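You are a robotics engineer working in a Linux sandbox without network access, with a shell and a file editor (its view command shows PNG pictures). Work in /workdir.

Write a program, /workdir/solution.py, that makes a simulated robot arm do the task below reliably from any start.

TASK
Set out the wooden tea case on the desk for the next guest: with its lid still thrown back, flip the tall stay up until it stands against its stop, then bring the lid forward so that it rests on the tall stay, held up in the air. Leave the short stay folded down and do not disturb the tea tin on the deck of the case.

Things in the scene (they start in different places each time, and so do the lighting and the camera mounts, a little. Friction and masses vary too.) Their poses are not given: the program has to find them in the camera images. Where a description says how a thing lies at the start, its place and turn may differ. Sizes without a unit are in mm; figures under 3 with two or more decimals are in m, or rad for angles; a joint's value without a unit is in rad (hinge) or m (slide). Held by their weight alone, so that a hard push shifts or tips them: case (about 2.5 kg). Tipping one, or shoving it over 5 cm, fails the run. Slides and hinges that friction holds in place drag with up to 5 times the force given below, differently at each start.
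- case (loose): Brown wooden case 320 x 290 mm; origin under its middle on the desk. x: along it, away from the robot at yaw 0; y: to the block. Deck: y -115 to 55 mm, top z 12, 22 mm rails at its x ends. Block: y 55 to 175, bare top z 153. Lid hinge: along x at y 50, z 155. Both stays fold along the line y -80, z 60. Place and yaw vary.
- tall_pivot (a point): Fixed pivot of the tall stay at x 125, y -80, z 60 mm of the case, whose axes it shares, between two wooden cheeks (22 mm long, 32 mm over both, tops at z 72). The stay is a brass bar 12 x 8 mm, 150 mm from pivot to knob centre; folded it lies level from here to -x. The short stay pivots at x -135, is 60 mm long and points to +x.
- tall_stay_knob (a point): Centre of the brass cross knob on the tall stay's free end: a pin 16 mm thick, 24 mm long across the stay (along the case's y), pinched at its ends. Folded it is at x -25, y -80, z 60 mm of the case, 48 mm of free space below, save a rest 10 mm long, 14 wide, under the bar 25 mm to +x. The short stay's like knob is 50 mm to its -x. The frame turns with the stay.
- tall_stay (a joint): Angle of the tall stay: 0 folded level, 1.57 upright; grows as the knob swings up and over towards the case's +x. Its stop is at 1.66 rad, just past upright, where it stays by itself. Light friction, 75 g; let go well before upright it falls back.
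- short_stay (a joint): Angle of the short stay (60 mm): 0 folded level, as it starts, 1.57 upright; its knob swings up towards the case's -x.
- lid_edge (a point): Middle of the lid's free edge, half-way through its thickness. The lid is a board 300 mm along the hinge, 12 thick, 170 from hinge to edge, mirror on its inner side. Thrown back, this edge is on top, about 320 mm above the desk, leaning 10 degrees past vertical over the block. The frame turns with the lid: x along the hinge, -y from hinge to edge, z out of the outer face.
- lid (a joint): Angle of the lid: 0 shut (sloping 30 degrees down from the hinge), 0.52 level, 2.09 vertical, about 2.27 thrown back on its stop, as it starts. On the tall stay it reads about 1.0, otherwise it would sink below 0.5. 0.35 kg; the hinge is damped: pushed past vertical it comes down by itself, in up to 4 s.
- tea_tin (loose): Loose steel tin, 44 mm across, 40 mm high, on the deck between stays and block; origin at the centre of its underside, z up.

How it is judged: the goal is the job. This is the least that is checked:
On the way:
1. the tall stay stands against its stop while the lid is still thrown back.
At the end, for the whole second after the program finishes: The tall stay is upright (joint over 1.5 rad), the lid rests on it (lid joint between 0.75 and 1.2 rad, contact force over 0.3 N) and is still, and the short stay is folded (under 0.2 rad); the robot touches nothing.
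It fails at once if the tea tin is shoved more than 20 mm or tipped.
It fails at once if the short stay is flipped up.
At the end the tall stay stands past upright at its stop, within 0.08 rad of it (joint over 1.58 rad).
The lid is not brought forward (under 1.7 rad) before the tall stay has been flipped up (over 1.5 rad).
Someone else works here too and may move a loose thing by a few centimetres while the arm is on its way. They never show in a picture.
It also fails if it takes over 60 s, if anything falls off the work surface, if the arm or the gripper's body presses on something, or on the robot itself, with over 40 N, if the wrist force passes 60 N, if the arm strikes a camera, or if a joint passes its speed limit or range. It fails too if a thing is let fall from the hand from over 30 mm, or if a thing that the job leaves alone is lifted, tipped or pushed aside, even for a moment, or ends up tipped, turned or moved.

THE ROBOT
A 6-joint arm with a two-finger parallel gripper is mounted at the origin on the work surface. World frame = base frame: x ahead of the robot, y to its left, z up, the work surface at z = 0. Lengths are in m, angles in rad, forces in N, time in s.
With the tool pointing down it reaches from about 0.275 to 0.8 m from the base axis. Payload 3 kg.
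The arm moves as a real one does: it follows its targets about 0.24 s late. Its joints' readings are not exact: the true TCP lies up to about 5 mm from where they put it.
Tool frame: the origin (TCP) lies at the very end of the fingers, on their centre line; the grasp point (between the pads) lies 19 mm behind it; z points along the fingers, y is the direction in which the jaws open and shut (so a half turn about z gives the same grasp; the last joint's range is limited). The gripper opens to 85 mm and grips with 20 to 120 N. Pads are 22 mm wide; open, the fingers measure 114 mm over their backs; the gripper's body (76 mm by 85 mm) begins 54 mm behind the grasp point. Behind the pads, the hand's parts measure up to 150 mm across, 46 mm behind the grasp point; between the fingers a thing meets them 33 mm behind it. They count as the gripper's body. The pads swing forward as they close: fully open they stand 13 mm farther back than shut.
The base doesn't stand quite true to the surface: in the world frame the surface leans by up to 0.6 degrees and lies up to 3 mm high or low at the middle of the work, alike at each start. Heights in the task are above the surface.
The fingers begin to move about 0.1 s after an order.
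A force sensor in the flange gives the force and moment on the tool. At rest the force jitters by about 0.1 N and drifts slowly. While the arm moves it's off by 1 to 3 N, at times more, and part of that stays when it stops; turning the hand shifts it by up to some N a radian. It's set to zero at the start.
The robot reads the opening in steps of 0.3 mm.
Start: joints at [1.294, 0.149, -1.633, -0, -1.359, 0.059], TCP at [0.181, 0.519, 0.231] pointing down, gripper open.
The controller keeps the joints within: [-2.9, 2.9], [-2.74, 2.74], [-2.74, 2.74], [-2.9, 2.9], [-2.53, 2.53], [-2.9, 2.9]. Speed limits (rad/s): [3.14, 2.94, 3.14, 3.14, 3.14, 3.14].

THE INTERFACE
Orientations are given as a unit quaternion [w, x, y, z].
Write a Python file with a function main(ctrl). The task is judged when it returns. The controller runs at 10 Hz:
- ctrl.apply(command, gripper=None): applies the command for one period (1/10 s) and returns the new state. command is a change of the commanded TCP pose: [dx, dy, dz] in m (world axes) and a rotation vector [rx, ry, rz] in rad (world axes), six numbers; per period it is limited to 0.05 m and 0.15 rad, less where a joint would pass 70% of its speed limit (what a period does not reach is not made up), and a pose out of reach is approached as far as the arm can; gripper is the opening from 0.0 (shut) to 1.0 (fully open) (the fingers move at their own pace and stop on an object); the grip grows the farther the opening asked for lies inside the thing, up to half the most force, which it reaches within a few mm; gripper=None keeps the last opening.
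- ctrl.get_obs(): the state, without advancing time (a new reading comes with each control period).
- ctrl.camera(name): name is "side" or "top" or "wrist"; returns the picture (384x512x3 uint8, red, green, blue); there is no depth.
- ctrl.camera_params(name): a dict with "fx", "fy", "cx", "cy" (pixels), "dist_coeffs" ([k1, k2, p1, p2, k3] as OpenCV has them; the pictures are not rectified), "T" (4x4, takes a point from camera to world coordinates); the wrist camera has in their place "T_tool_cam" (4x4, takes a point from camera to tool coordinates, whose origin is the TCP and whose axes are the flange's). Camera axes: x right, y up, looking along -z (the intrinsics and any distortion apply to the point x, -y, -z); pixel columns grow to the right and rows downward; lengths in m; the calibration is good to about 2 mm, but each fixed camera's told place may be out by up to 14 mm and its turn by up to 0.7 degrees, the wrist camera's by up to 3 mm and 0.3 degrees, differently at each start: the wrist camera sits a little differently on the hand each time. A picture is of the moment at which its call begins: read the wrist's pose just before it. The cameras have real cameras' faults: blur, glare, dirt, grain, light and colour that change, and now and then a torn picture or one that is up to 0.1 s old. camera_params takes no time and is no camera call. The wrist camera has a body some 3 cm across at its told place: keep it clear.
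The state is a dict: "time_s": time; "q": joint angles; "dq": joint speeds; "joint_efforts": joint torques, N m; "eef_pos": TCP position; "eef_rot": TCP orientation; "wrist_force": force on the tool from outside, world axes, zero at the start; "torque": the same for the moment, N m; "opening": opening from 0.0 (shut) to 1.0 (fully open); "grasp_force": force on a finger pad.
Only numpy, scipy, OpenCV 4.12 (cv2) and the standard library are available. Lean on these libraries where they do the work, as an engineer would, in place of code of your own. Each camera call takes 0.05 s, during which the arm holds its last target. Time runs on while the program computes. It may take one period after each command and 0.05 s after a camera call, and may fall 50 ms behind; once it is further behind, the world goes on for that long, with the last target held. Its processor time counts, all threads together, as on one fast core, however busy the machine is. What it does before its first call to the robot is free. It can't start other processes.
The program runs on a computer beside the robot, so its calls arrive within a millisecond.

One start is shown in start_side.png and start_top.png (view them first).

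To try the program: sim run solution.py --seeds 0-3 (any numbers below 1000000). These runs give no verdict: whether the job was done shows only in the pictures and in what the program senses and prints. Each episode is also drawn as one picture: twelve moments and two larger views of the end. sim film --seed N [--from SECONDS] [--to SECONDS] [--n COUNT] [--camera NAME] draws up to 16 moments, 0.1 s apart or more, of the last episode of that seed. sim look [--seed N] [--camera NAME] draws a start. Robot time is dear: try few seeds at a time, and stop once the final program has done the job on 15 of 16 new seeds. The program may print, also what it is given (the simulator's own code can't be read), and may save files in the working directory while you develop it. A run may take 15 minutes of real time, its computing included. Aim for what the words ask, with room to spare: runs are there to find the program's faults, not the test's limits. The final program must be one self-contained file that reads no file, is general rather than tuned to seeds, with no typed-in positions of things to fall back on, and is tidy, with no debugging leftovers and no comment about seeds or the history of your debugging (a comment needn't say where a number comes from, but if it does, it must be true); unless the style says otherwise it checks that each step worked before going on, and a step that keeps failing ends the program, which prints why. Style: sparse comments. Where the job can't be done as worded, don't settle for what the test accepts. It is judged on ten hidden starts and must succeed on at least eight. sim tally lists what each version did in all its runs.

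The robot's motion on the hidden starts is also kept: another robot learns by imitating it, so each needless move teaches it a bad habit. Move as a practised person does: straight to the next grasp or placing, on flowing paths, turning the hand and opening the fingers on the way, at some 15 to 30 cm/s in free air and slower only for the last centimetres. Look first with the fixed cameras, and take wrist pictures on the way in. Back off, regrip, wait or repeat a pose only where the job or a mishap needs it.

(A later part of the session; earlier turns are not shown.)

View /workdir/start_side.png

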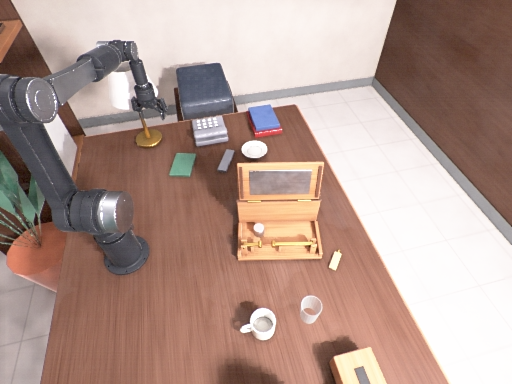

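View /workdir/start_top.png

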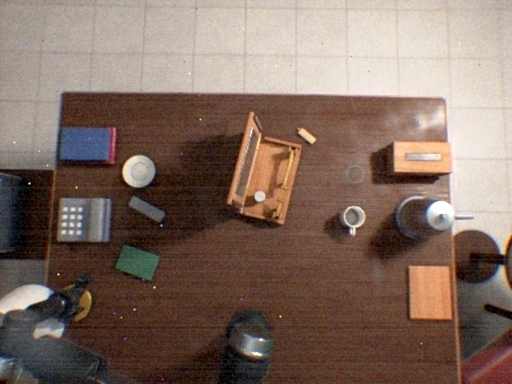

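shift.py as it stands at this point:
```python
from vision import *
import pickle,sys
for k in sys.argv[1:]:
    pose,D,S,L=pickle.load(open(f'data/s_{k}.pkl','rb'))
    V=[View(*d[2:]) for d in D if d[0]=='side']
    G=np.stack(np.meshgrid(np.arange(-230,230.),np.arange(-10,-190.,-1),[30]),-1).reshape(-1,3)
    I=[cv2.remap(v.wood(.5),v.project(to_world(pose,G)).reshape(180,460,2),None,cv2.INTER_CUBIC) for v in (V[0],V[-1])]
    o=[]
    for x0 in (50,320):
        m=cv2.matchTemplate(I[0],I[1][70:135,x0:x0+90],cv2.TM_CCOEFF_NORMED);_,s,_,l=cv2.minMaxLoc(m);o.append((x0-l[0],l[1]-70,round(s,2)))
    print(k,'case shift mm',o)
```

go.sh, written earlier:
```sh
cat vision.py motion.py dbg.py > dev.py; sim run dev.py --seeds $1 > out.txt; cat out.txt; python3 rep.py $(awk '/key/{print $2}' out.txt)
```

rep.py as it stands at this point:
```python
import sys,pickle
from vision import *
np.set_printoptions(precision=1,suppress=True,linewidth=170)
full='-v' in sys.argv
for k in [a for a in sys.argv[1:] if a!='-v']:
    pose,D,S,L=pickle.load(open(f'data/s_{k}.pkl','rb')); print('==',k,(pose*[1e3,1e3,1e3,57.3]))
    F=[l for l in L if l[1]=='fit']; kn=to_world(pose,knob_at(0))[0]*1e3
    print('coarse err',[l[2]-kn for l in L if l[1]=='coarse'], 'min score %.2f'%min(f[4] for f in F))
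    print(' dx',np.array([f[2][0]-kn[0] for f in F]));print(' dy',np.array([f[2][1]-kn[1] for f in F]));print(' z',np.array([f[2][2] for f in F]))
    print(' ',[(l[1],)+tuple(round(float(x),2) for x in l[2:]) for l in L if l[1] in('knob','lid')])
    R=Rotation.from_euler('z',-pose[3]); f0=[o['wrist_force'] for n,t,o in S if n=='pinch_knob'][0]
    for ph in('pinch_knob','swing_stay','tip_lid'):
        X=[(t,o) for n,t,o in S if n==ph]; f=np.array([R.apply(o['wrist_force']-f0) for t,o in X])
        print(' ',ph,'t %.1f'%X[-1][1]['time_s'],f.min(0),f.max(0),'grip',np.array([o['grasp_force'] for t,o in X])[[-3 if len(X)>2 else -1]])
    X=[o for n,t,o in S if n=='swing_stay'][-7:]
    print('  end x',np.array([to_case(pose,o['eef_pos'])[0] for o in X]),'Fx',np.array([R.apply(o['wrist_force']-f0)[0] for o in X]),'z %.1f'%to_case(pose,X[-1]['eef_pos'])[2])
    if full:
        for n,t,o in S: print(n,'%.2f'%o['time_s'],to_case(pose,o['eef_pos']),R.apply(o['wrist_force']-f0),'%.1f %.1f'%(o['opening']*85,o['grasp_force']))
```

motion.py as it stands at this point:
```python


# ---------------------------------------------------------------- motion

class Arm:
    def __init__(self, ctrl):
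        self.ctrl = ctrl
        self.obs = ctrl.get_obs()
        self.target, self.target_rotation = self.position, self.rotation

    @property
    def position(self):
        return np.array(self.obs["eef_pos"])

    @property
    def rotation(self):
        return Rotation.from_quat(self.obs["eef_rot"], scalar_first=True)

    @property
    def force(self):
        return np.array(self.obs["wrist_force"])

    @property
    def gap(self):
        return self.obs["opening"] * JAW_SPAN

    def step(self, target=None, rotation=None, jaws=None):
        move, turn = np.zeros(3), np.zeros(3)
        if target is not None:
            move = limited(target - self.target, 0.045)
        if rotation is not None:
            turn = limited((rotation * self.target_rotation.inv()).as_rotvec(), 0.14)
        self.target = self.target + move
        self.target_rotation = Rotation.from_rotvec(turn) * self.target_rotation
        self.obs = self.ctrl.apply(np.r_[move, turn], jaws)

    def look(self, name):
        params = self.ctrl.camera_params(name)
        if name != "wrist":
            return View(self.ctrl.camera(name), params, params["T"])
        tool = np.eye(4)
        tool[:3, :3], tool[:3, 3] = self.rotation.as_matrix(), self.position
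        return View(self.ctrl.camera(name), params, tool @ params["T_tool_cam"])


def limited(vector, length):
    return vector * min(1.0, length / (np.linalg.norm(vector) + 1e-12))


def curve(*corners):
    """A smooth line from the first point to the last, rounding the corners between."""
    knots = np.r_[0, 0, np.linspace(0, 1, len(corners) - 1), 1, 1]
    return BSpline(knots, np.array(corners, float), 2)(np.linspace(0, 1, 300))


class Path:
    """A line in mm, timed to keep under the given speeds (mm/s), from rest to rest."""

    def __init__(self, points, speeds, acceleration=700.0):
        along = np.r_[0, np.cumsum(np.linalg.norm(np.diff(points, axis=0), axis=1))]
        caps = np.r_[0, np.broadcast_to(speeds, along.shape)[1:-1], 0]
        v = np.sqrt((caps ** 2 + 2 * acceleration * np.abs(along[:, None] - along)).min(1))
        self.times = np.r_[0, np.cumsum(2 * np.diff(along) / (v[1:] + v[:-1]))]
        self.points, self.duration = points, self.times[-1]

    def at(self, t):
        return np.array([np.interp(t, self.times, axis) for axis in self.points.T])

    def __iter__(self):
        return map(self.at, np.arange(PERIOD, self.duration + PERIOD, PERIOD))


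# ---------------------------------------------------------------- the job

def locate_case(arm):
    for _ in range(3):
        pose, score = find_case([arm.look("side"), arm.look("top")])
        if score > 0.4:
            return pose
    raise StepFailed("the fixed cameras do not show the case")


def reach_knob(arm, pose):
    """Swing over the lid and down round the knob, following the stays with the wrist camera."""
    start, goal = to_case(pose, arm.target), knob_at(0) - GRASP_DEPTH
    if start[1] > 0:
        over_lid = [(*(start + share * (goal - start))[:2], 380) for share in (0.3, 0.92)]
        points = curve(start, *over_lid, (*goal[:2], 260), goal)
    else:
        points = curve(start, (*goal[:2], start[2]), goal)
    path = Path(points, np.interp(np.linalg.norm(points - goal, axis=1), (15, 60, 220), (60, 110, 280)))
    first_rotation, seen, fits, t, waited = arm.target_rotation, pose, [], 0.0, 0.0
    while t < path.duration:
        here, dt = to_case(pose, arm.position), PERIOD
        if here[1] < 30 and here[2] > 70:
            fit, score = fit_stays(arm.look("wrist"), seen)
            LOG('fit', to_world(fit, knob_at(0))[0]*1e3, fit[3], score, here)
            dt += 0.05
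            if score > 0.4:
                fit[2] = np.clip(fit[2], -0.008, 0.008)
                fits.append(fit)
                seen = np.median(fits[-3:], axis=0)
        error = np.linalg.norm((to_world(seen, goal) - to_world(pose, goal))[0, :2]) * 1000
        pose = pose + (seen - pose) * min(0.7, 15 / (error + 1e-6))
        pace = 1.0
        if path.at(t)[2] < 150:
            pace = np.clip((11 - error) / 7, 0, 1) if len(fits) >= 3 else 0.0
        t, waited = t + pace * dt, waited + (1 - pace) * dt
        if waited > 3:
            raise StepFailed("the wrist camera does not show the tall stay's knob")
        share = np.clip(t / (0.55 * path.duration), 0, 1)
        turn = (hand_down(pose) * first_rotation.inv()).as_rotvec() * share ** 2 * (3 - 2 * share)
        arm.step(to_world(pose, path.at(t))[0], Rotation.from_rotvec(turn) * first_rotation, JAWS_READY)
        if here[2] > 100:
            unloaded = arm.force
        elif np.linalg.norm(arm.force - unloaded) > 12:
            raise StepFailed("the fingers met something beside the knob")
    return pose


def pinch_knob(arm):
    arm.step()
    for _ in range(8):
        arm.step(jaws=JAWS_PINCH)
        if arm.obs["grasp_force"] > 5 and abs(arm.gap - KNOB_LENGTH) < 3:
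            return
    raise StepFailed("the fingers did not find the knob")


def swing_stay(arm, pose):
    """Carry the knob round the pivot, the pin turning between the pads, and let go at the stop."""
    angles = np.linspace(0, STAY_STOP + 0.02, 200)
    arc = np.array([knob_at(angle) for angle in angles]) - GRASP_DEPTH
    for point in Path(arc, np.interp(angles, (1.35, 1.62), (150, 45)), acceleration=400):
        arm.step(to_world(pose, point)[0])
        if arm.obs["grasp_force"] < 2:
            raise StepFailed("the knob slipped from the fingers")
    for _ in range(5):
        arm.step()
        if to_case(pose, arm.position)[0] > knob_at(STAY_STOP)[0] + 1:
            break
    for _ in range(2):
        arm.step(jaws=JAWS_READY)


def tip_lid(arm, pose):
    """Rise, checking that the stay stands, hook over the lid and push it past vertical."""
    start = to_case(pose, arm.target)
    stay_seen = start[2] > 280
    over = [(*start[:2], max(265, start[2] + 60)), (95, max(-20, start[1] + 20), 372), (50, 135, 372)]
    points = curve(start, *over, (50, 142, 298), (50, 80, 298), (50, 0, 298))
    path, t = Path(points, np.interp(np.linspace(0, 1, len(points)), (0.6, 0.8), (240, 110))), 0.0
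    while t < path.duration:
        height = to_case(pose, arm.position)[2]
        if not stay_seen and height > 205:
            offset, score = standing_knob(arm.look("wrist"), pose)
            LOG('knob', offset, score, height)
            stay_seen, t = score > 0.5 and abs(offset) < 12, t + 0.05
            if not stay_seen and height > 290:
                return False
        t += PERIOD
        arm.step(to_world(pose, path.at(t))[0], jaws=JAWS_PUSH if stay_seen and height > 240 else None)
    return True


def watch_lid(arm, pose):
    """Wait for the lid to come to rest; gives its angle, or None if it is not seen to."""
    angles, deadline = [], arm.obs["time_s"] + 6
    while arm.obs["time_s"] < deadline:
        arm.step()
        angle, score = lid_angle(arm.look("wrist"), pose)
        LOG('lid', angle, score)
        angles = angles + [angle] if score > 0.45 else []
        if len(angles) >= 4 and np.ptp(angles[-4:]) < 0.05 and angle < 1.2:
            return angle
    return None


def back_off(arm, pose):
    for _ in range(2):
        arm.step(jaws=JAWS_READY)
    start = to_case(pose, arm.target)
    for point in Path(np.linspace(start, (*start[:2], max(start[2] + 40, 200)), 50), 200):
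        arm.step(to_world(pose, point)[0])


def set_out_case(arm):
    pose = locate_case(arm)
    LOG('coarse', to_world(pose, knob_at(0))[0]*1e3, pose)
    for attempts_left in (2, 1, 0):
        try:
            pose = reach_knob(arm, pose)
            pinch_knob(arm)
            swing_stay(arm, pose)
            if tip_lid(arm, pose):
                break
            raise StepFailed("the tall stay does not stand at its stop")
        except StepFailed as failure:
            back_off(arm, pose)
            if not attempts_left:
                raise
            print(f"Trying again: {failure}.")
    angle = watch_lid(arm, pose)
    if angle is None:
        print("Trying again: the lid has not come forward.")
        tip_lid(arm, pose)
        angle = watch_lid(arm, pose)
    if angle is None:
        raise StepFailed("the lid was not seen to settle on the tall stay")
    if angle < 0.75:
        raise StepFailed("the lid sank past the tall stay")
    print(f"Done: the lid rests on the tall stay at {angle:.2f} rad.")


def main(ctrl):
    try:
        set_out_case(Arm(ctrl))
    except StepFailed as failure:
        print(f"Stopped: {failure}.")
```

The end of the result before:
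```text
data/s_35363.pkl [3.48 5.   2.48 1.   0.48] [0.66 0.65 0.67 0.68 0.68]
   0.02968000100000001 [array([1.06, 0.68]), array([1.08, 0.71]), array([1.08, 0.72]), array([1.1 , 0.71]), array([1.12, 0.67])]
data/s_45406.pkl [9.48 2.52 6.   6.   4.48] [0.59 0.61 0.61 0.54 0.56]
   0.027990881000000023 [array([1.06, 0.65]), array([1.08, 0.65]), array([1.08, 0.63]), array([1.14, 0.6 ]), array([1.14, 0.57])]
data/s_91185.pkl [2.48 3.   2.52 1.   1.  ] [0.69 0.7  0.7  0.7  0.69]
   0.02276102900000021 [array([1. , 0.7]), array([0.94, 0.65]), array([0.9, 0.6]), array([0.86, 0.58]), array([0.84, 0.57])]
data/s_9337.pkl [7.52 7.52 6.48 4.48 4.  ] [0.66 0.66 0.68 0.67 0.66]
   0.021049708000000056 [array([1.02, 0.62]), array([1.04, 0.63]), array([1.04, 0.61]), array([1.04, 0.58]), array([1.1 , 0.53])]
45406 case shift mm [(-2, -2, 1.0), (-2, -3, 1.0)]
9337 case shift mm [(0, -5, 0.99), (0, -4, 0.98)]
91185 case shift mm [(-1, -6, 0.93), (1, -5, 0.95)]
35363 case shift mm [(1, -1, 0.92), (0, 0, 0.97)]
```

```bash
cd /workdir; cat > t4.py <<'E'
from vision import *
import pickle,glob
ims=[]
for k in (45406,9337,91185,35363):
    pose,D,S,L=pickle.load(open(f'data/s_{k}.pkl','rb'))
    t=[l[0] for l in L if l[1]=='fit'][-1]
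    d=[d for d in D if d[0]=='wrist' and d[1]==t][0]
    v=View(d[2],d[3],d[3]['T_tool_cam'])
    im=cv2.resize(d[2][200:384,130:390,::-1],None,fx=3.5,fy=3.5,interpolation=cv2.INTER_CUBIC); im=np.uint8(255*(im/255)**.6)
    for s in(-1,1):
        u=v.project(np.array([(11,s*23,-3),(-11,s*23,-3),(-11,s*23,-40),(11,s*23,-40),(11,s*23,-3),(11,s*30,-3),(11,s*30,-40)])/1000)
        cv2.polylines(im,[np.int32(((u-(130,200)+.5)*3.5-.5)*8)],False,(0,255,0),1,cv2.LINE_AA,3)
    ims.append(im)
cv2.imwrite('m.png',np.vstack([np.hstack(ims[:2]),np.hstack(ims[2:4])]))
E
python3 t4.py; python3 rep.py -v 91185 | sed -n '/pinch_knob [0-9]/,$p' | head -70
```

View /workdir/m.png

```text
pinch_knob 4.76 [-24.7 -79.9  52.6] [0. 0. 0.] 45.9 0.0
pinch_knob 4.86 [-24.9 -79.8  49.1] [0.  0.6 0. ] 45.9 0.0
pinch_knob 4.96 [-24.9 -79.8  47.7] [-0.2  0.9 -0.4] 32.7 0.0
pinch_knob 5.06 [-24.8 -79.8  47.3] [-1.3  5.3  4.9] 23.4 18.9
swing_stay 5.16 [-24.8 -79.7  47.3] [-1.5  5.1  4.7] 23.4 19.1
swing_stay 5.26 [-24.8 -79.8  47.3] [-1.7  4.9  4.7] 23.4 19.1
swing_stay 5.36 [-24.8 -79.8  47.3] [-1.5  5.4  4.9] 23.4 19.1
swing_stay 5.46 [-26.1 -79.6  48.3] [ 4.6 -0.7 -1.9] 23.4 18.9
swing_stay 5.56 [-28.2 -79.2  56.5] [ 1.7  2.2 -4.4] 23.4 18.8
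swing_stay 5.66 [-25.5 -79.7  71.1] [-3.5  4.  -3.2] 23.4 18.8
swing_stay 5.76 [-19.5 -80.7  87.1] [-2.7  3.3 -2.2] 23.4 18.8
swing_stay 5.86 [-13.3 -81.6 102.2] [-2.2  5.1 -2.7] 23.4 18.9
swing_stay 5.96 [ -6.6 -82.6 116.3] [-0.9  6.1 -3.8] 23.4 18.9
swing_stay 6.06 [  1.9 -83.9 132. ] [ 1.3  2.9 -5. ] 23.4 18.6
swing_stay 6.16 [ 11.5 -84.5 146.8] [ 1.4  1.5 -5.9] 23.4 18.5
swing_stay 6.26 [ 21.3 -84.7 158.3] [ 0.9  1.5 -5.4] 23.4 18.4
swing_stay 6.36 [ 32.  -84.9 168.2] [-0.1  0.9 -6.4] 23.4 18.3
swing_stay 6.46 [ 43.7 -85.  177.1] [ 0.9  0.4 -8.1] 23.4 18.2
swing_stay 6.56 [ 56.3 -85.2 184.8] [ 1.4  0.3 -8.1] 23.4 18.1
swing_stay 6.66 [ 69.5 -85.4 191.1] [ 0.3 -0.2 -9.4] 23.4 17.9
swing_stay 6.76 [ 82.9 -85.4 195.9] [  0.4   0.9 -10.4] 23.4 17.8
swing_stay 6.86 [ 95.8 -85.5 199.2] [ -0.8   0.3 -10.2] 23.4 17.7
swing_stay 6.96 [106.9 -85.6 201. ] [-0.7 -0.6 -9.5] 23.4 17.6
swing_stay 7.06 [115.9 -85.5 201.7] [-1.4  0.4 -9.8] 23.4 17.6
swing_stay 7.16 [123.2 -85.4 202. ] [-1.9  0.1 -8.7] 23.4 17.7
swing_stay 7.26 [129.8 -84.6 201.8] [-2.  -1.9  0.7] 23.4 18.6
swing_stay 7.36 [135.7 -83.6 201.4] [-0.9 -4.9  8.9] 23.4 19.6
swing_stay 7.46 [139.5 -83.  201. ] [-6.2 -1.3 12.8] 23.4 20.0
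swing_stay 7.56 [140.5 -82.2 201.1] [-7.3 -0.6 12.8] 23.4 20.0
swing_stay 7.66 [141.  -81.4 199.1] [-0.3  0.9 -0.6] 36.5 0.0
tip_lid 7.76 [141.  -80.7 197.2] [ 0.4  0.4 -1.3] 45.9 0.0
tip_lid 7.86 [141.8 -80.3 197.5] [ 0.7  0.7 -1.2] 45.9 0.0
tip_lid 7.96 [141.6 -79.9 200.8] [-0.2  1.7 -1.4] 45.9 0.0
tip_lid 8.06 [140.7 -79.2 207.5] [ 0.3  0.2 -1.6] 45.9 0.0
tip_lid 8.21 [139.1 -76.7 229.1] [ 0.6 -0.2 -1.5] 45.9 0.0
tip_lid 8.31 [136.6 -73.  249.9] [ 0.8  0.4 -0.8] 45.9 0.0
tip_lid 8.41 [131.9 -66.7 273.5] [-1.6  0.7 -1.3] 45.9 0.0
tip_lid 8.51 [125.9 -58.3 295.7] [-1.1  0.8 -1.7] 32.7 0.0
tip_lid 8.61 [118.4 -47.6 315.9] [-0.4 -0.7 -1.5] 17.8 0.0
tip_lid 8.71 [111.  -33.8 335.8] [-0.1  0.7 -1.1] 8.1 0.0
tip_lid 8.81 [103.4 -16.8 353.1] [ 0.3 -0.3 -0.1] 8.1 0.0
tip_lid 8.91 [ 94.2   2.9 362.4] [ 0.2  0.6 -0.4] 8.1 0.0
tip_lid 9.01 [ 85.7  24.1 367.9] [-0.7  0.1 -0.7] 8.1 0.0
tip_lid 9.11 [ 78.1  46.2 371.4] [ 0.1 -0.1  0.7] 8.1 0.0
tip_lid 9.21 [ 69.6  68.6 372.1] [0.3 0.9 1. ] 8.1 0.0
tip_lid 9.31 [ 62.1  90.9 369.7] [-0.1  0.7  0.5] 8.1 0.0
tip_lid 9.41 [ 56.6 111.4 362.4] [-0.1  1.5  0.3] 8.1 0.0
tip_lid 9.51 [ 52.5 126.2 348.7] [-0.4  0.9  0.2] 8.1 0.0
tip_lid 9.61 [ 50.2 132.3 331.4] [ 0.1  0.6 -1. ] 8.1 0.0
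tip_lid 9.71 [ 48.5 132.  316.5] [-0.7  0.7 -0.3] 8.1 0.0
tip_lid 9.81 [ 48.4 126.4 307.4] [ 0.2  0.4 -0.6] 8.1 0.0
tip_lid 9.91 [ 49.1 114.9 303. ] [-1.   1.4 -0.7] 8.1 0.0
tip_lid 10.01 [ 49.8 102.2 301.1] [-1.1  1.7  0.5] 8.1 0.6
tip_lid 10.11 [ 50.2  89.8 300.2] [-0.9  1.4 -0.5] 8.1 0.5
tip_lid 10.21 [ 50.3  77.9 299.4] [0.6 2.3 0.2] 8.1 0.4
tip_lid 10.31 [ 50.3  66.5 299. ] [-0.1  1.2 -0.4] 8.1 0.4
tip_lid 10.41 [ 50.3  55.4 298.8] [-1.   1.7 -1.5] 8.1 0.2
tip_lid 10.51 [ 50.2  44.3 298.5] [-0.9  1.4 -2. ] 8.1 0.2
tip_lid 10.61 [ 50.2  33.3 298.5] [-0.6  1.5 -0.9] 8.1 0.1
tip_lid 10.71 [ 49.9  22.5 298.5] [-0.4  0.7 -1.3] 8.1 0.0
tip_lid 10.81 [ 49.6  12.8 298.5] [-0.2  0.  -0.7] 8.1 0.0
watch_lid 10.91 [ 49.2   6.1 298.5] [-0.5  1.1 -0.5] 8.1 0.0
watch_lid 11.06 [ 49.    1.8 298.6] [-0.1  1.  -0.5] 8.1 0.0
watch_lid 11.21 [ 48.9   0.8 298.5] [-0.6  1.  -0.8] 8.1 0.0
watch_lid 11.36 [ 49.8   0.6 299.8] [-0.8  1.1 -0.5] 8.1 0.0
watch_lid 11.51 [ 50.1   0.4 299.7] [-0.2  1.2 -0.8] 8.1 0.0
watch_lid 11.66 [ 50.2   0.3 298.6] [ 0.1  1.2 -1. ] 8.1 0.0
watch_lid 11.81 [ 50.3   0.2 298.5] [ 0.2  0.9 -0.6] 8.1 0.0
watch_lid 11.96 [ 50.3   0.2 298.6] [-0.   1.  -0.7] 8.1 0.0
watch_lid 12.11 [ 50.3   0.2 298.5] [ 0.   0.8 -0.8] 8.1 0.0
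```

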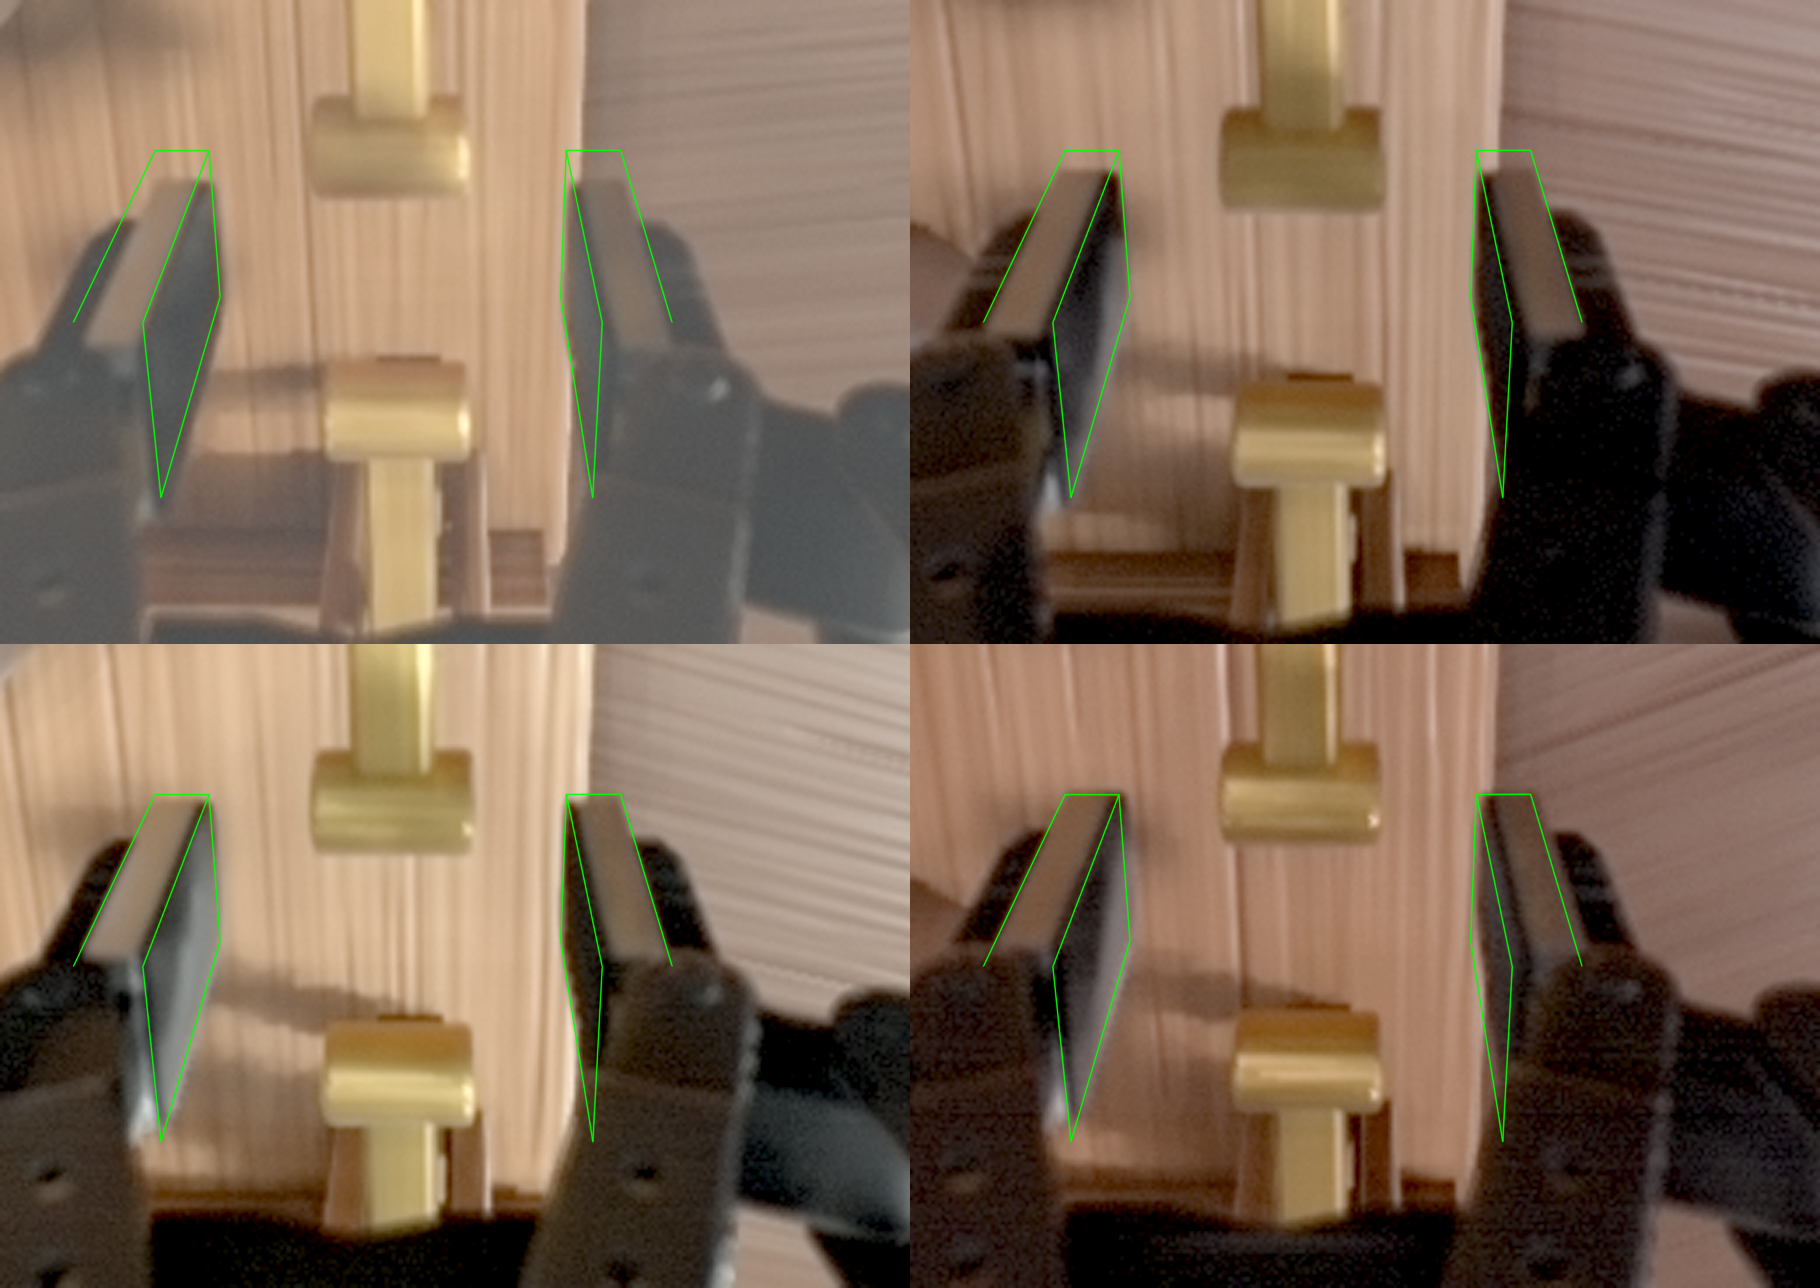

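```bash
cd /workdir; python3 - <<'E'
s=open('vision.py').read()
s=s.replace("""    near = np.linspace(-0.008, 0.008, 9)
    poses = (pose + grid(near, near, [0], [0])).astype(np.float32)""","""    near = np.linspace(-0.005, 0.005, 5)
    poses = (pose + grid(near, near, [-0.004, 0, 0.004], [0])).astype(np.float32)""")
s=s.replace("angles = np.arange(0.0, 1.9, 0.02)","angles = np.arange(0.0, 1.7, 0.025)")
open('vision.py','w').write(s)
m=open('motion.py').read()
a=m.index("def swing_stay");b=m.index("def tip_lid")
m=m[:a]+'''def swing_stay(arm, pose):
    """Carry the knob round the pivot, the pin turning between the pads, and let go at the stop."""
    centre = to_case(pose, arm.position) + (STAY_LENGTH, 0, 0)
    angles = np.linspace(0, STAY_STOP, 200)
    arc = np.array([knob_at(angle) for angle in angles]) - PIVOT + centre
    swing = list(Path(arc, np.interp(angles, (1.35, 1.6), (150, 45)), acceleration=400))
    creep = [arc[-1] + (0.6 * i, 0, 0) for i in range(1, 11)]
    forward = hand_down(pose).apply((1, 0, 0))
    drift = np.zeros(2)
    for i, point in enumerate(swing + creep):
        # The arm strays some mm from the arc, enough to drag the case: steer back onto it.
        spoke = to_case(pose, arm.position) - centre
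        radius = np.hypot(spoke[0], spoke[2])
        stray = np.array([radius - STAY_LENGTH, spoke[1]])
        drift += 0.2 * stray
        outward, sideways = np.clip(-0.9 * stray - drift, -8, 8)
        arm.step(to_world(pose, point + outward * spoke / radius + (0, sideways, 0))[0])
        if arm.obs["grasp_force"] < 2:
            raise StepFailed("the knob slipped from the fingers")
        if i < len(swing):
            free_force = arm.force
        elif (free_force - arm.force) @ forward > 2.5:
            break
    arm.step(arm.position, jaws=JAWS_READY)
    arm.step()


'''+m[b:]
m=m.replace("np.ptp(angles[-4:]) < 0.05 and angle < 1.2","np.ptp(angles[-4:]) < 0.06 and angle < 1.25")
m=m.replace("score > 0.5 and abs(offset)","score > 0.45 and abs(offset)")
open('motion.py','w').write(m)
E
echo "python3 shift.py \$(awk '/key/{print \$2}' out.txt)" >> go.sh; sh go.sh 3-4 ; python3 rep.py -v 91185 | sed -n '/pinch_knob [0-9]/,$p' | head -42
```

```text
seed 3: ran (13.94 s, 0.09 s of it while the program computed)
  peaks (forces smoothed over 0.04 s; joint_speed as a share of its limit): {'wrist_N': 14.96, 'joint_speed': 0.22}
  printed:
    key 9337
    Done: the lid rests on the tall stay at 1.07 rad.
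seed 4: ran (13.26 s, 0.11 s of it while the program computed)
  peaks (forces smoothed over 0.04 s; joint_speed as a share of its limit): {'wrist_N': 16.22, 'joint_speed': 0.19}
  printed:
    key 91185
    Done: the lid rests on the tall stay at 1.00 rad.
seed 3 drawn, picture: /workdir/pics/film_13_3.png
seed 4 drawn, picture: /workdir/pics/film_13_4.png
2 run
== 9337 [ 562.2 -111.1    4.2   10.2]
coarse err [array([ 3. , 11. , -4.2])] min score 0.54
 dx [ 1.4  2.6  2.6  1.5  3.6  3.1  1.6  1.8  1.2  0.7  1.2 -0.1 -0.1]
 dy [ 4.5  4.1  2.3  1.   1.5  0.9  0.5  0.5  0.2  0.1  0.1 -0.  -0.1]
 z [80.5 82.5 78.  71.5 76.5 74.  68.5 68.5 66.5 65.5 66.  64.  64. ]
  [('knob', -4.5, 0.75, 210.69), ('lid', 1.53, 0.27), ('lid', 1.3, 0.53), ('lid', 1.15, 0.57), ('lid', 1.05, 0.61), ('lid', 1.07, 0.61), ('lid', 1.07, 0.62), ('lid', 1.07, 0.61)]
  pinch_knob t 5.6 [ 0.  -0.2 -0.2] [1.3 7.4 7.2] grip [0.]
  swing_stay t 8.3 [-5.3 -5.9 -5.6] [ 3.5  6.5 13.2] grip [21.]
  tip_lid t 11.5 [-0.9 -1.3 -0.9] [1.  1.9 1.4] grip [0.]
  end x [124.9 130.6 134.7 137.4 138.2 138.6 138.9] Fx [-1.9 -1.4 -1.1 -0.8 -4.3 -5.3 -0.2] z 197.8
== 91185 [570.3 112.3   1.6  15.3]
coarse err [array([-9.2, 12.7, -1.6])] min score 0.60
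 dx [ 0.4  0.6  1.9  1.6  4.5  1.3  0.7  0.4  0.4  1.   0.1 -0.  -0.4]
 dy [ 5.2  2.9  2.2  1.1 -3.2  0.5  0.2  0.1  0.1  0.2 -0.  -0.1  0. ]
 z [80.5 75.5 75.5 72.  51.  67.  64.  63.  63.  64.  62.  61.5 60.5]
  [('knob', -4.5, 0.76, 210.73), ('lid', 1.65, 0.32), ('lid', 1.45, 0.41), ('lid', 1.3, 0.58), ('lid', 1.0, 0.65), ('lid', 1.0, 0.65), ('lid', 1.0, 0.65), ('lid', 1.0, 0.65)]
  pinch_knob t 5.1 [-0.2  0.  -0.4] [0.  8.4 5.7] grip [0.]
  swing_stay t 7.7 [-5.7 -4.9 -6.5] [ 3.5  7.2 12. ] grip [21.2]
  tip_lid t 10.8 [-1.6 -0.8 -1.9] [0.8 2.3 1. ] grip [0.1]
  end x [118.4 125.4 131.3 135.5 138.  138.6 139.1] Fx [-2.1 -2.2 -1.5 -0.9 -4.3 -5.7 -0.4] z 197.8
9337 case shift mm [(-3, 1, 0.99), (-3, -2, 0.99)]
91185 case shift mm [(-5, 0, 0.94), (-2, -1, 0.96)]
pinch_knob 4.76 [-24.8 -79.8  52.2] [0. 0. 0.] 45.9 0.0
pinch_knob 4.86 [-24.9 -79.8  48.9] [0.  0.5 0. ] 45.9 0.0
pinch_knob 4.96 [-24.9 -79.8  47.6] [-0.2  0.9 -0.4] 32.7 0.0
pinch_knob 5.06 [-24.7 -79.8  47.3] [-0.   8.4  5.7] 23.4 19.4
swing_stay 5.16 [-24.7 -79.7  47.3] [-0.3  6.8  5.3] 23.4 19.7
swing_stay 5.26 [-24.8 -79.8  47.3] [-0.5  6.7  5.4] 23.4 19.7
swing_stay 5.36 [-24.8 -79.7  47.3] [0.6 7.2 5.2] 23.4 19.7
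swing_stay 5.46 [-26.5 -79.5  48.6] [ 3.5 -0.5 -2.5] 23.4 19.4
swing_stay 5.56 [-28.  -79.3  57.4] [ 0.1  2.7 -4.2] 23.4 19.3
swing_stay 5.66 [-24.6 -79.8  72.3] [-3.9  3.4 -3.1] 23.4 19.3
swing_stay 5.76 [-17.1 -81.1  88.4] [-3.1  2.6 -2. ] 23.4 19.5
swing_stay 5.86 [-10.1 -82.1 103.2] [-2.4  4.6 -2.6] 23.4 20.1
swing_stay 5.96 [ -4.  -82.5 116.8] [ 1.3  2.6 -4.7] 23.4 19.9
swing_stay 6.06 [  2.3 -81.6 130.4] [ 1.8 -2.7 -5.6] 23.4 19.3
swing_stay 6.16 [  9.9 -80.4 145.8] [ 1.4 -1.7 -6.5] 23.4 19.0
swing_stay 6.26 [ 20.2 -79.7 160.5] [ 0.9 -1.3 -5.4] 23.4 18.9
swing_stay 6.36 [ 31.8 -79.8 170.8] [-2.6 -0.9 -3.2] 23.4 19.1
swing_stay 6.46 [ 44.5 -80.  178.7] [-5.3  1.8  1.7] 23.4 19.7
swing_stay 6.56 [ 58.7 -80.2 185.3] [-5.   3.1  5. ] 23.4 20.0
swing_stay 6.66 [ 73.1 -80.3 190.8] [-4.8  1.6  4.2] 23.4 20.1
swing_stay 6.76 [ 86.9 -80.4 194.8] [-2.7  1.1  0.6] 23.4 19.9
swing_stay 6.86 [ 99.5 -80.4 197.3] [-2.7 -0.8 -0.8] 23.4 19.7
swing_stay 6.96 [110.  -80.5 198.6] [-1.8 -2.  -0.5] 23.4 19.6
swing_stay 7.06 [118.4 -80.3 199.1] [-2.1 -1.8 -0.1] 23.4 19.7
swing_stay 7.16 [125.4 -80.2 199.1] [-2.2 -4.8  9.7] 23.4 20.8
swing_stay 7.26 [131.3 -80.  198.8] [-1.5 -4.8 10.8] 23.4 20.9
swing_stay 7.36 [135.5 -80.  198.4] [-0.9 -4.9 11. ] 23.4 21.1
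swing_stay 7.46 [138.  -80.1 198.1] [-4.3 -4.2 12. ] 23.4 21.2
swing_stay 7.56 [138.6 -79.7 198.2] [-5.7 -1.4 11.3] 23.4 21.2
swing_stay 7.66 [139.1 -79.5 197.8] [-0.4  0.8 -1.1] 36.5 0.0
tip_lid 7.76 [138.6 -79.5 198.9] [ 0.3  0.4 -1.6] 45.9 0.0
tip_lid 7.86 [138.5 -79.4 200.4] [ 0.6  0.8 -1.5] 45.9 0.0
tip_lid 7.96 [138.1 -79.4 203.9] [-0.2  1.7 -1.5] 45.9 0.0
tip_lid 8.06 [137.2 -79.3 210.7] [ 0.3  0.3 -1.6] 45.9 0.0
tip_lid 8.21 [135.6 -77.  231.8] [ 0.6 -0.3 -1.5] 45.9 0.0
tip_lid 8.31 [133.1 -72.9 252.6] [ 0.8  0.4 -0.9] 45.9 0.0
tip_lid 8.41 [128.6 -66.1 276.1] [-1.6  0.7 -1.2] 45.9 0.0
tip_lid 8.51 [122.8 -57.3 298.3] [-1.1  0.7 -1.7] 32.7 0.0
tip_lid 8.61 [115.6 -46.1 318.2] [-0.4 -0.8 -1.6] 17.8 0.0
tip_lid 8.71 [108.4 -31.7 337.4] [-0.1  0.7 -1.2] 8.1 0.0
tip_lid 8.81 [101.5 -14.1 354.7] [ 0.3 -0.3 -0.1] 8.1 0.0
tip_lid 8.91 [ 92.7   6.  363.8] [ 0.2  0.6 -0.5] 8.1 0.0
```

```bash
cd /workdir; sed -i 's/    drift = np.zeros(2)/    drift = np.array([2.0, 0.0])  # the arm always swings out a little as it starts to rise/' motion.py; sh go.sh 6-11 | grep -v drawn
```

```text
seed 6: ran (13.44 s, 0.09 s of it while the program computed)
  peaks (forces smoothed over 0.04 s; joint_speed as a share of its limit): {'wrist_N': 16.2, 'joint_speed': 0.19}
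  printed:
    key 94487
    Done: the lid rests on the tall stay at 1.10 rad.
seed 7: ran (13.34 s, 0.09 s of it while the program computed)
  peaks (forces smoothed over 0.04 s; joint_speed as a share of its limit): {'wrist_N': 18.0, 'joint_speed': 0.19}
  printed:
    key 24169
    Done: the lid rests on the tall stay at 1.07 rad.
seed 8: ran (13.34 s, 0.09 s of it while the program computed)
  peaks (forces smoothed over 0.04 s; joint_speed as a share of its limit): {'wrist_N': 17.34, 'joint_speed': 0.2}
  printed:
    key 65480
    Done: the lid rests on the tall stay at 1.05 rad.
seed 9: ran (13.72 s, 0.07 s of it while the program computed)
  peaks (forces smoothed over 0.04 s; joint_speed as a share of its limit): {'wrist_N': 17.18, 'joint_speed': 0.21}
  printed:
    key 1389
    Done: the lid rests on the tall stay at 1.05 rad.
seed 10: ran (13.92 s, 0.07 s of it while the program computed)
  peaks (forces smoothed over 0.04 s; joint_speed as a share of its limit): {'wrist_N': 18.43, 'joint_speed': 0.23}
  printed:
    key 17276
    Done: the lid rests on the tall stay at 1.05 rad.
seed 11: ran (13.38 s, 0.08 s of it while the program computed)
  peaks (forces smoothed over 0.04 s; joint_speed as a share of its limit): {'wrist_N': 19.59, 'joint_speed': 0.21}
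  printed:
    key 98675
    Done: the lid rests on the tall stay at 1.03 rad.
6 run
== 94487 [602.8  70.4   5.3 -15.8]
coarse err [array([ 8.3, 13.9, -5.3])] min score 0.57
 dx [ 0.3  0.8  1.5  1.5  0.6  2.4  1.6  1.5  1.7  0.9  0.1  0.1 -0.1  0.2  0. ]
 dy [ 3.9  2.7  2.1  0.5  0.1 -0.4 -0.3 -0.5 -0.3 -0.4 -0.2 -0.2  0.  -0.1  0.1]
 z [80.  76.5 77.5 73.5 67.5 76.  70.5 70.  69.5 67.5 52.5 60.  65.  66.  65.5]
  [('knob', -4.5, 0.78, 211.58), ('lid', 1.53, 0.32), ('lid', 1.35, 0.52), ('lid', 1.18, 0.74), ('lid', 1.1, 0.78), ('lid', 1.1, 0.78), ('lid', 1.1, 0.76), ('lid', 1.1, 0.76)]
  pinch_knob t 5.1 [-1.3 -0.6  0. ] [0.  0.3 7.6] grip [0.]
  swing_stay t 7.8 [-5.4 -3.8 -4.7] [ 3.8  1.6 16.1] grip [20.3]
  tip_lid t 11.0 [-1.6 -1.4 -1.4] [0.8 1.5 1.4] grip [0.]
  end x [126.1 131.8 136.  138.7 139.8 139.9 140.6] Fx [-2.5 -1.7 -0.9 -0.5 -4.7 -5.1 -0.6] z 198.3
== 24169 [546.6 153.    4.5   5.4]
coarse err [array([-4.5, 16.6, -4.5])] min score 0.57
 dx [-0.6  0.2  1.   1.9  1.   0.6  0.9  0.3  0.4 -0.3 -0.5  0.   0.  -0.1]
 dy [ 4.5  2.5  1.3  0.4 -0.2 -0.3 -0.2 -0.3 -0.2 -0.2 -0.3  0.   0.  -0. ]
 z [80.5 78.5 78.5 78.5 72.5 69.  69.  66.5 66.  64.  64.  64.5 64.5 64. ]
  [('knob', -3.0, 0.79, 210.78), ('lid', 1.53, 0.2), ('lid', 1.5, 0.26), ('lid', 1.35, 0.52), ('lid', 1.2, 0.57), ('lid', 1.07, 0.57), ('lid', 1.07, 0.57), ('lid', 1.07, 0.56), ('lid', 1.07, 0.56)]
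  pinch_knob t 4.9 [-0.8 -7.6  0. ] [0.5 0.  6.4] grip [0.]
  swing_stay t 7.6 [-4.9 -7.2 -5.4] [ 4.2  5.  17.1] grip [20.3]
  tip_lid t 10.7 [-0.5 -1.5 -1.2] [1.7 1.1 1.6] grip [0.1]
  end x [125.8 131.6 135.8 138.6 139.9 139.9 140.4] Fx [-2.  -1.1 -0.9  0.  -3.4 -4.9  0.2] z 197.9
== 65480 [527.7 102.1   4.1  19.3]
coarse err [array([-12.5,   2.9,  -4.1])] min score 0.55
 dx [ 0.   0.7  1.6  2.6  1.3  2.9  1.5  1.4  0.8  0.9  0.  -0.4 -0.2]
 dy [ 2.8  1.2  0.9  0.8  0.3  0.5  0.2  0.2  0.1  0.2 -0.  -0.1 -0. ]
 z [80.5 78.5 77.5 79.  71.  74.5 69.  69.  67.5 61.5 65.  64.  64. ]
  [('knob', -4.5, 0.76, 210.09), ('lid', 0.65, 0.32), ('lid', 1.5, 0.26), ('lid', 1.3, 0.61), ('lid', 1.1, 0.59), ('lid', 1.05, 0.6), ('lid', 1.05, 0.6), ('lid', 1.05, 0.6)]
  pinch_knob t 5.0 [-2.7 -2.8  0. ] [0.1 0.4 6. ] grip [0.]
  swing_stay t 7.7 [-5.8 -5.1 -4.1] [ 2.4  5.8 17.7] grip [20.8]
  tip_lid t 10.9 [-1.5 -1.3 -1.2] [1.  1.7 2. ] grip [0.1]
  end x [125.8 131.5 135.7 138.4 139.4 139.7 140. ] Fx [-2.3 -1.9 -1.4 -1.7 -4.5 -5.8 -0.7] z 197.7
== 1389 [567.7 -14.7   6.5   0.1]
coarse err [array([ 3.7, 29.3, -6.5])] min score 0.43
 dx [-0.2  1.8  3.5  4.4  4.5  4.   4.6 -1.3  2.9  0.4  1.7 -1.1  0.4]
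 dy [ 4.5  4.5  2.9  1.8  0.9 -1.2 -0.9  0.4 -0.  -0.  -0.1  0.1  0. ]
 z [80.  84.5 84.5 87.5 84.5 70.  72.  64.5 73.  68.5 69.5 65.  66.5]
  [('knob', -4.5, 0.74, 210.52), ('lid', 1.6, 0.29), ('lid', 1.35, 0.46), ('lid', 1.2, 0.59), ('lid', 1.05, 0.65), ('lid', 1.05, 0.65), ('lid', 1.05, 0.64), ('lid', 1.05, 0.63)]
  pinch_knob t 5.3 [-1.5 -5.1 -0. ] [ 0.2  0.6 10.7] grip [0.]
  swing_stay t 8.1 [-5.2 -5.8 -5.1] [ 4.1  5.8 15.3] grip [19.8]
  tip_lid t 11.3 [-0.6 -1.4 -1.4] [1.5 2.3 2. ] grip [0.]
  end x [131.5 135.7 138.3 139.5 139.8 140.2 140.6] Fx [-1.1 -0.9 -0.  -3.4 -5.2 -5.2 -0.2] z 197.7
== 17276 [ 574.2 -134.1    3.5  -32.7]
coarse err [array([ 6.4, 13.4, -3.5])] min score 0.52
 dx [ 2.7  0.5  0.9  1.   1.5  1.5  1.6  1.1  0.5  0.7  0.7 -0.1 -0.  -0.  -0. ]
 dy [-12.9   3.2   1.9   0.9   0.   -0.2  -2.   -0.5  -0.2  -0.4  -0.5   0.2   0.    0.   -0. ]
 z [80.  77.5 74.  72.  73.5 71.5 60.5 68.  66.5 66.  66.  63.5 63.5 63.5 63. ]
  [('knob', -3.0, 0.8, 211.07), ('lid', 0.08, 0.35), ('lid', 1.45, 0.43), ('lid', 1.2, 0.76), ('lid', 1.05, 0.79), ('lid', 1.05, 0.79), ('lid', 1.05, 0.79), ('lid', 1.05, 0.79)]
  pinch_knob t 5.6 [-2.9  0.   0. ] [0.  5.1 7.7] grip [0.]
  swing_stay t 8.3 [-8.2 -6.3 -4.5] [ 2.4  5.6 17. ] grip [21.5]
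  tip_lid t 11.5 [-1.9 -1.5 -1.4] [0.5 1.6 2.1] grip [0.1]
  end x [126.  131.6 135.8 138.5 139.  139.6 140.1] Fx [-1.7 -1.8 -1.6 -1.1 -7.4 -8.2 -0.6] z 198.1
== 98675 [510.1  96.4   1.6   3.8]
coarse err [array([-10.6,  18.8,  -1.6])] min score 0.56
 dx [ 6.4  1.6  3.   4.1  4.3  2.8  2.1  1.7  0.5  1.9  1.1 -0.2 -0.4  0.6]
 dy [-12.8   2.3   1.5  -0.1  -0.7  -0.5  -0.8  -0.7  -0.5  -0.4  -0.2  -0.2  -0.    0.3]
 z [79.5 82.  85.  82.5 80.5 72.  68.  66.5 63.5 65.5 64.  61.6 61.  62.6]
  [('knob', -3.0, 0.78, 210.5), ('lid', 1.6, 0.3), ('lid', 1.35, 0.59), ('lid', 1.15, 0.73), ('lid', 1.03, 0.75), ('lid', 1.03, 0.75), ('lid', 1.03, 0.74), ('lid', 1.03, 0.75)]
  pinch_knob t 5.0 [-1.7 -7.3  0. ] [0.2 0.5 9.9] grip [0.]
  swing_stay t 7.8 [-7.8 -6.7 -4.8] [ 3.8  1.8 17.9] grip [21.7]
  tip_lid t 10.9 [-1.6 -1.8 -1.3] [0.4 2.1 1.9] grip [0.]
  end x [131.9 136.3 139.  140.5 140.6 140.6 141.2] Fx [-3.4 -1.4 -1.3 -1.7 -6.3 -7.8 -0.2] z 198.4
94487 case shift mm [(-3, 0, 0.99), (-2, -1, 0.99)]
24169 case shift mm [(-2, -1, 0.97), (-2, -1, 0.98)]
65480 case shift mm [(-3, 1, 0.97), (-2, 0, 0.95)]
1389 case shift mm [(-2, -2, 0.99), (-2, -3, 1.0)]
17276 case shift mm [(0, 3, 1.0), (-2, 1, 1.0)]
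98675 case shift mm [(0, -1, 0.94), (0, 0, 0.97)]
```

```bash
cd /workdir; cat > ba.py <<'E'
from vision import *
import pickle,sys
T=[]
for k in sys.argv[1:]:
    pose,D,S,L=pickle.load(open(f'data/s_{k}.pkl','rb'))
    V=[View(*d[2:]) for d in D if d[0]=='side']
    x,y=V[0].project(to_world(pose,(0,-20,120)))[0].astype(int)
    T.append(np.hstack([cv2.resize(v.rgb[y-68:y+68,x-68:x+68,::-1].astype(np.uint8),(340,340),interpolation=cv2.INTER_CUBIC) for v in(V[0],V[-1])]))
while len(T)%3:T.append(T[0]*0)
cv2.imwrite('m.png',np.vstack([np.hstack(T[i:i+3]) for i in range(0,len(T),3)]))
E
python3 ba.py 45406 9337 91185 35363 94487 24169 65480 1389 17276 98675
```

View /workdir/m.png

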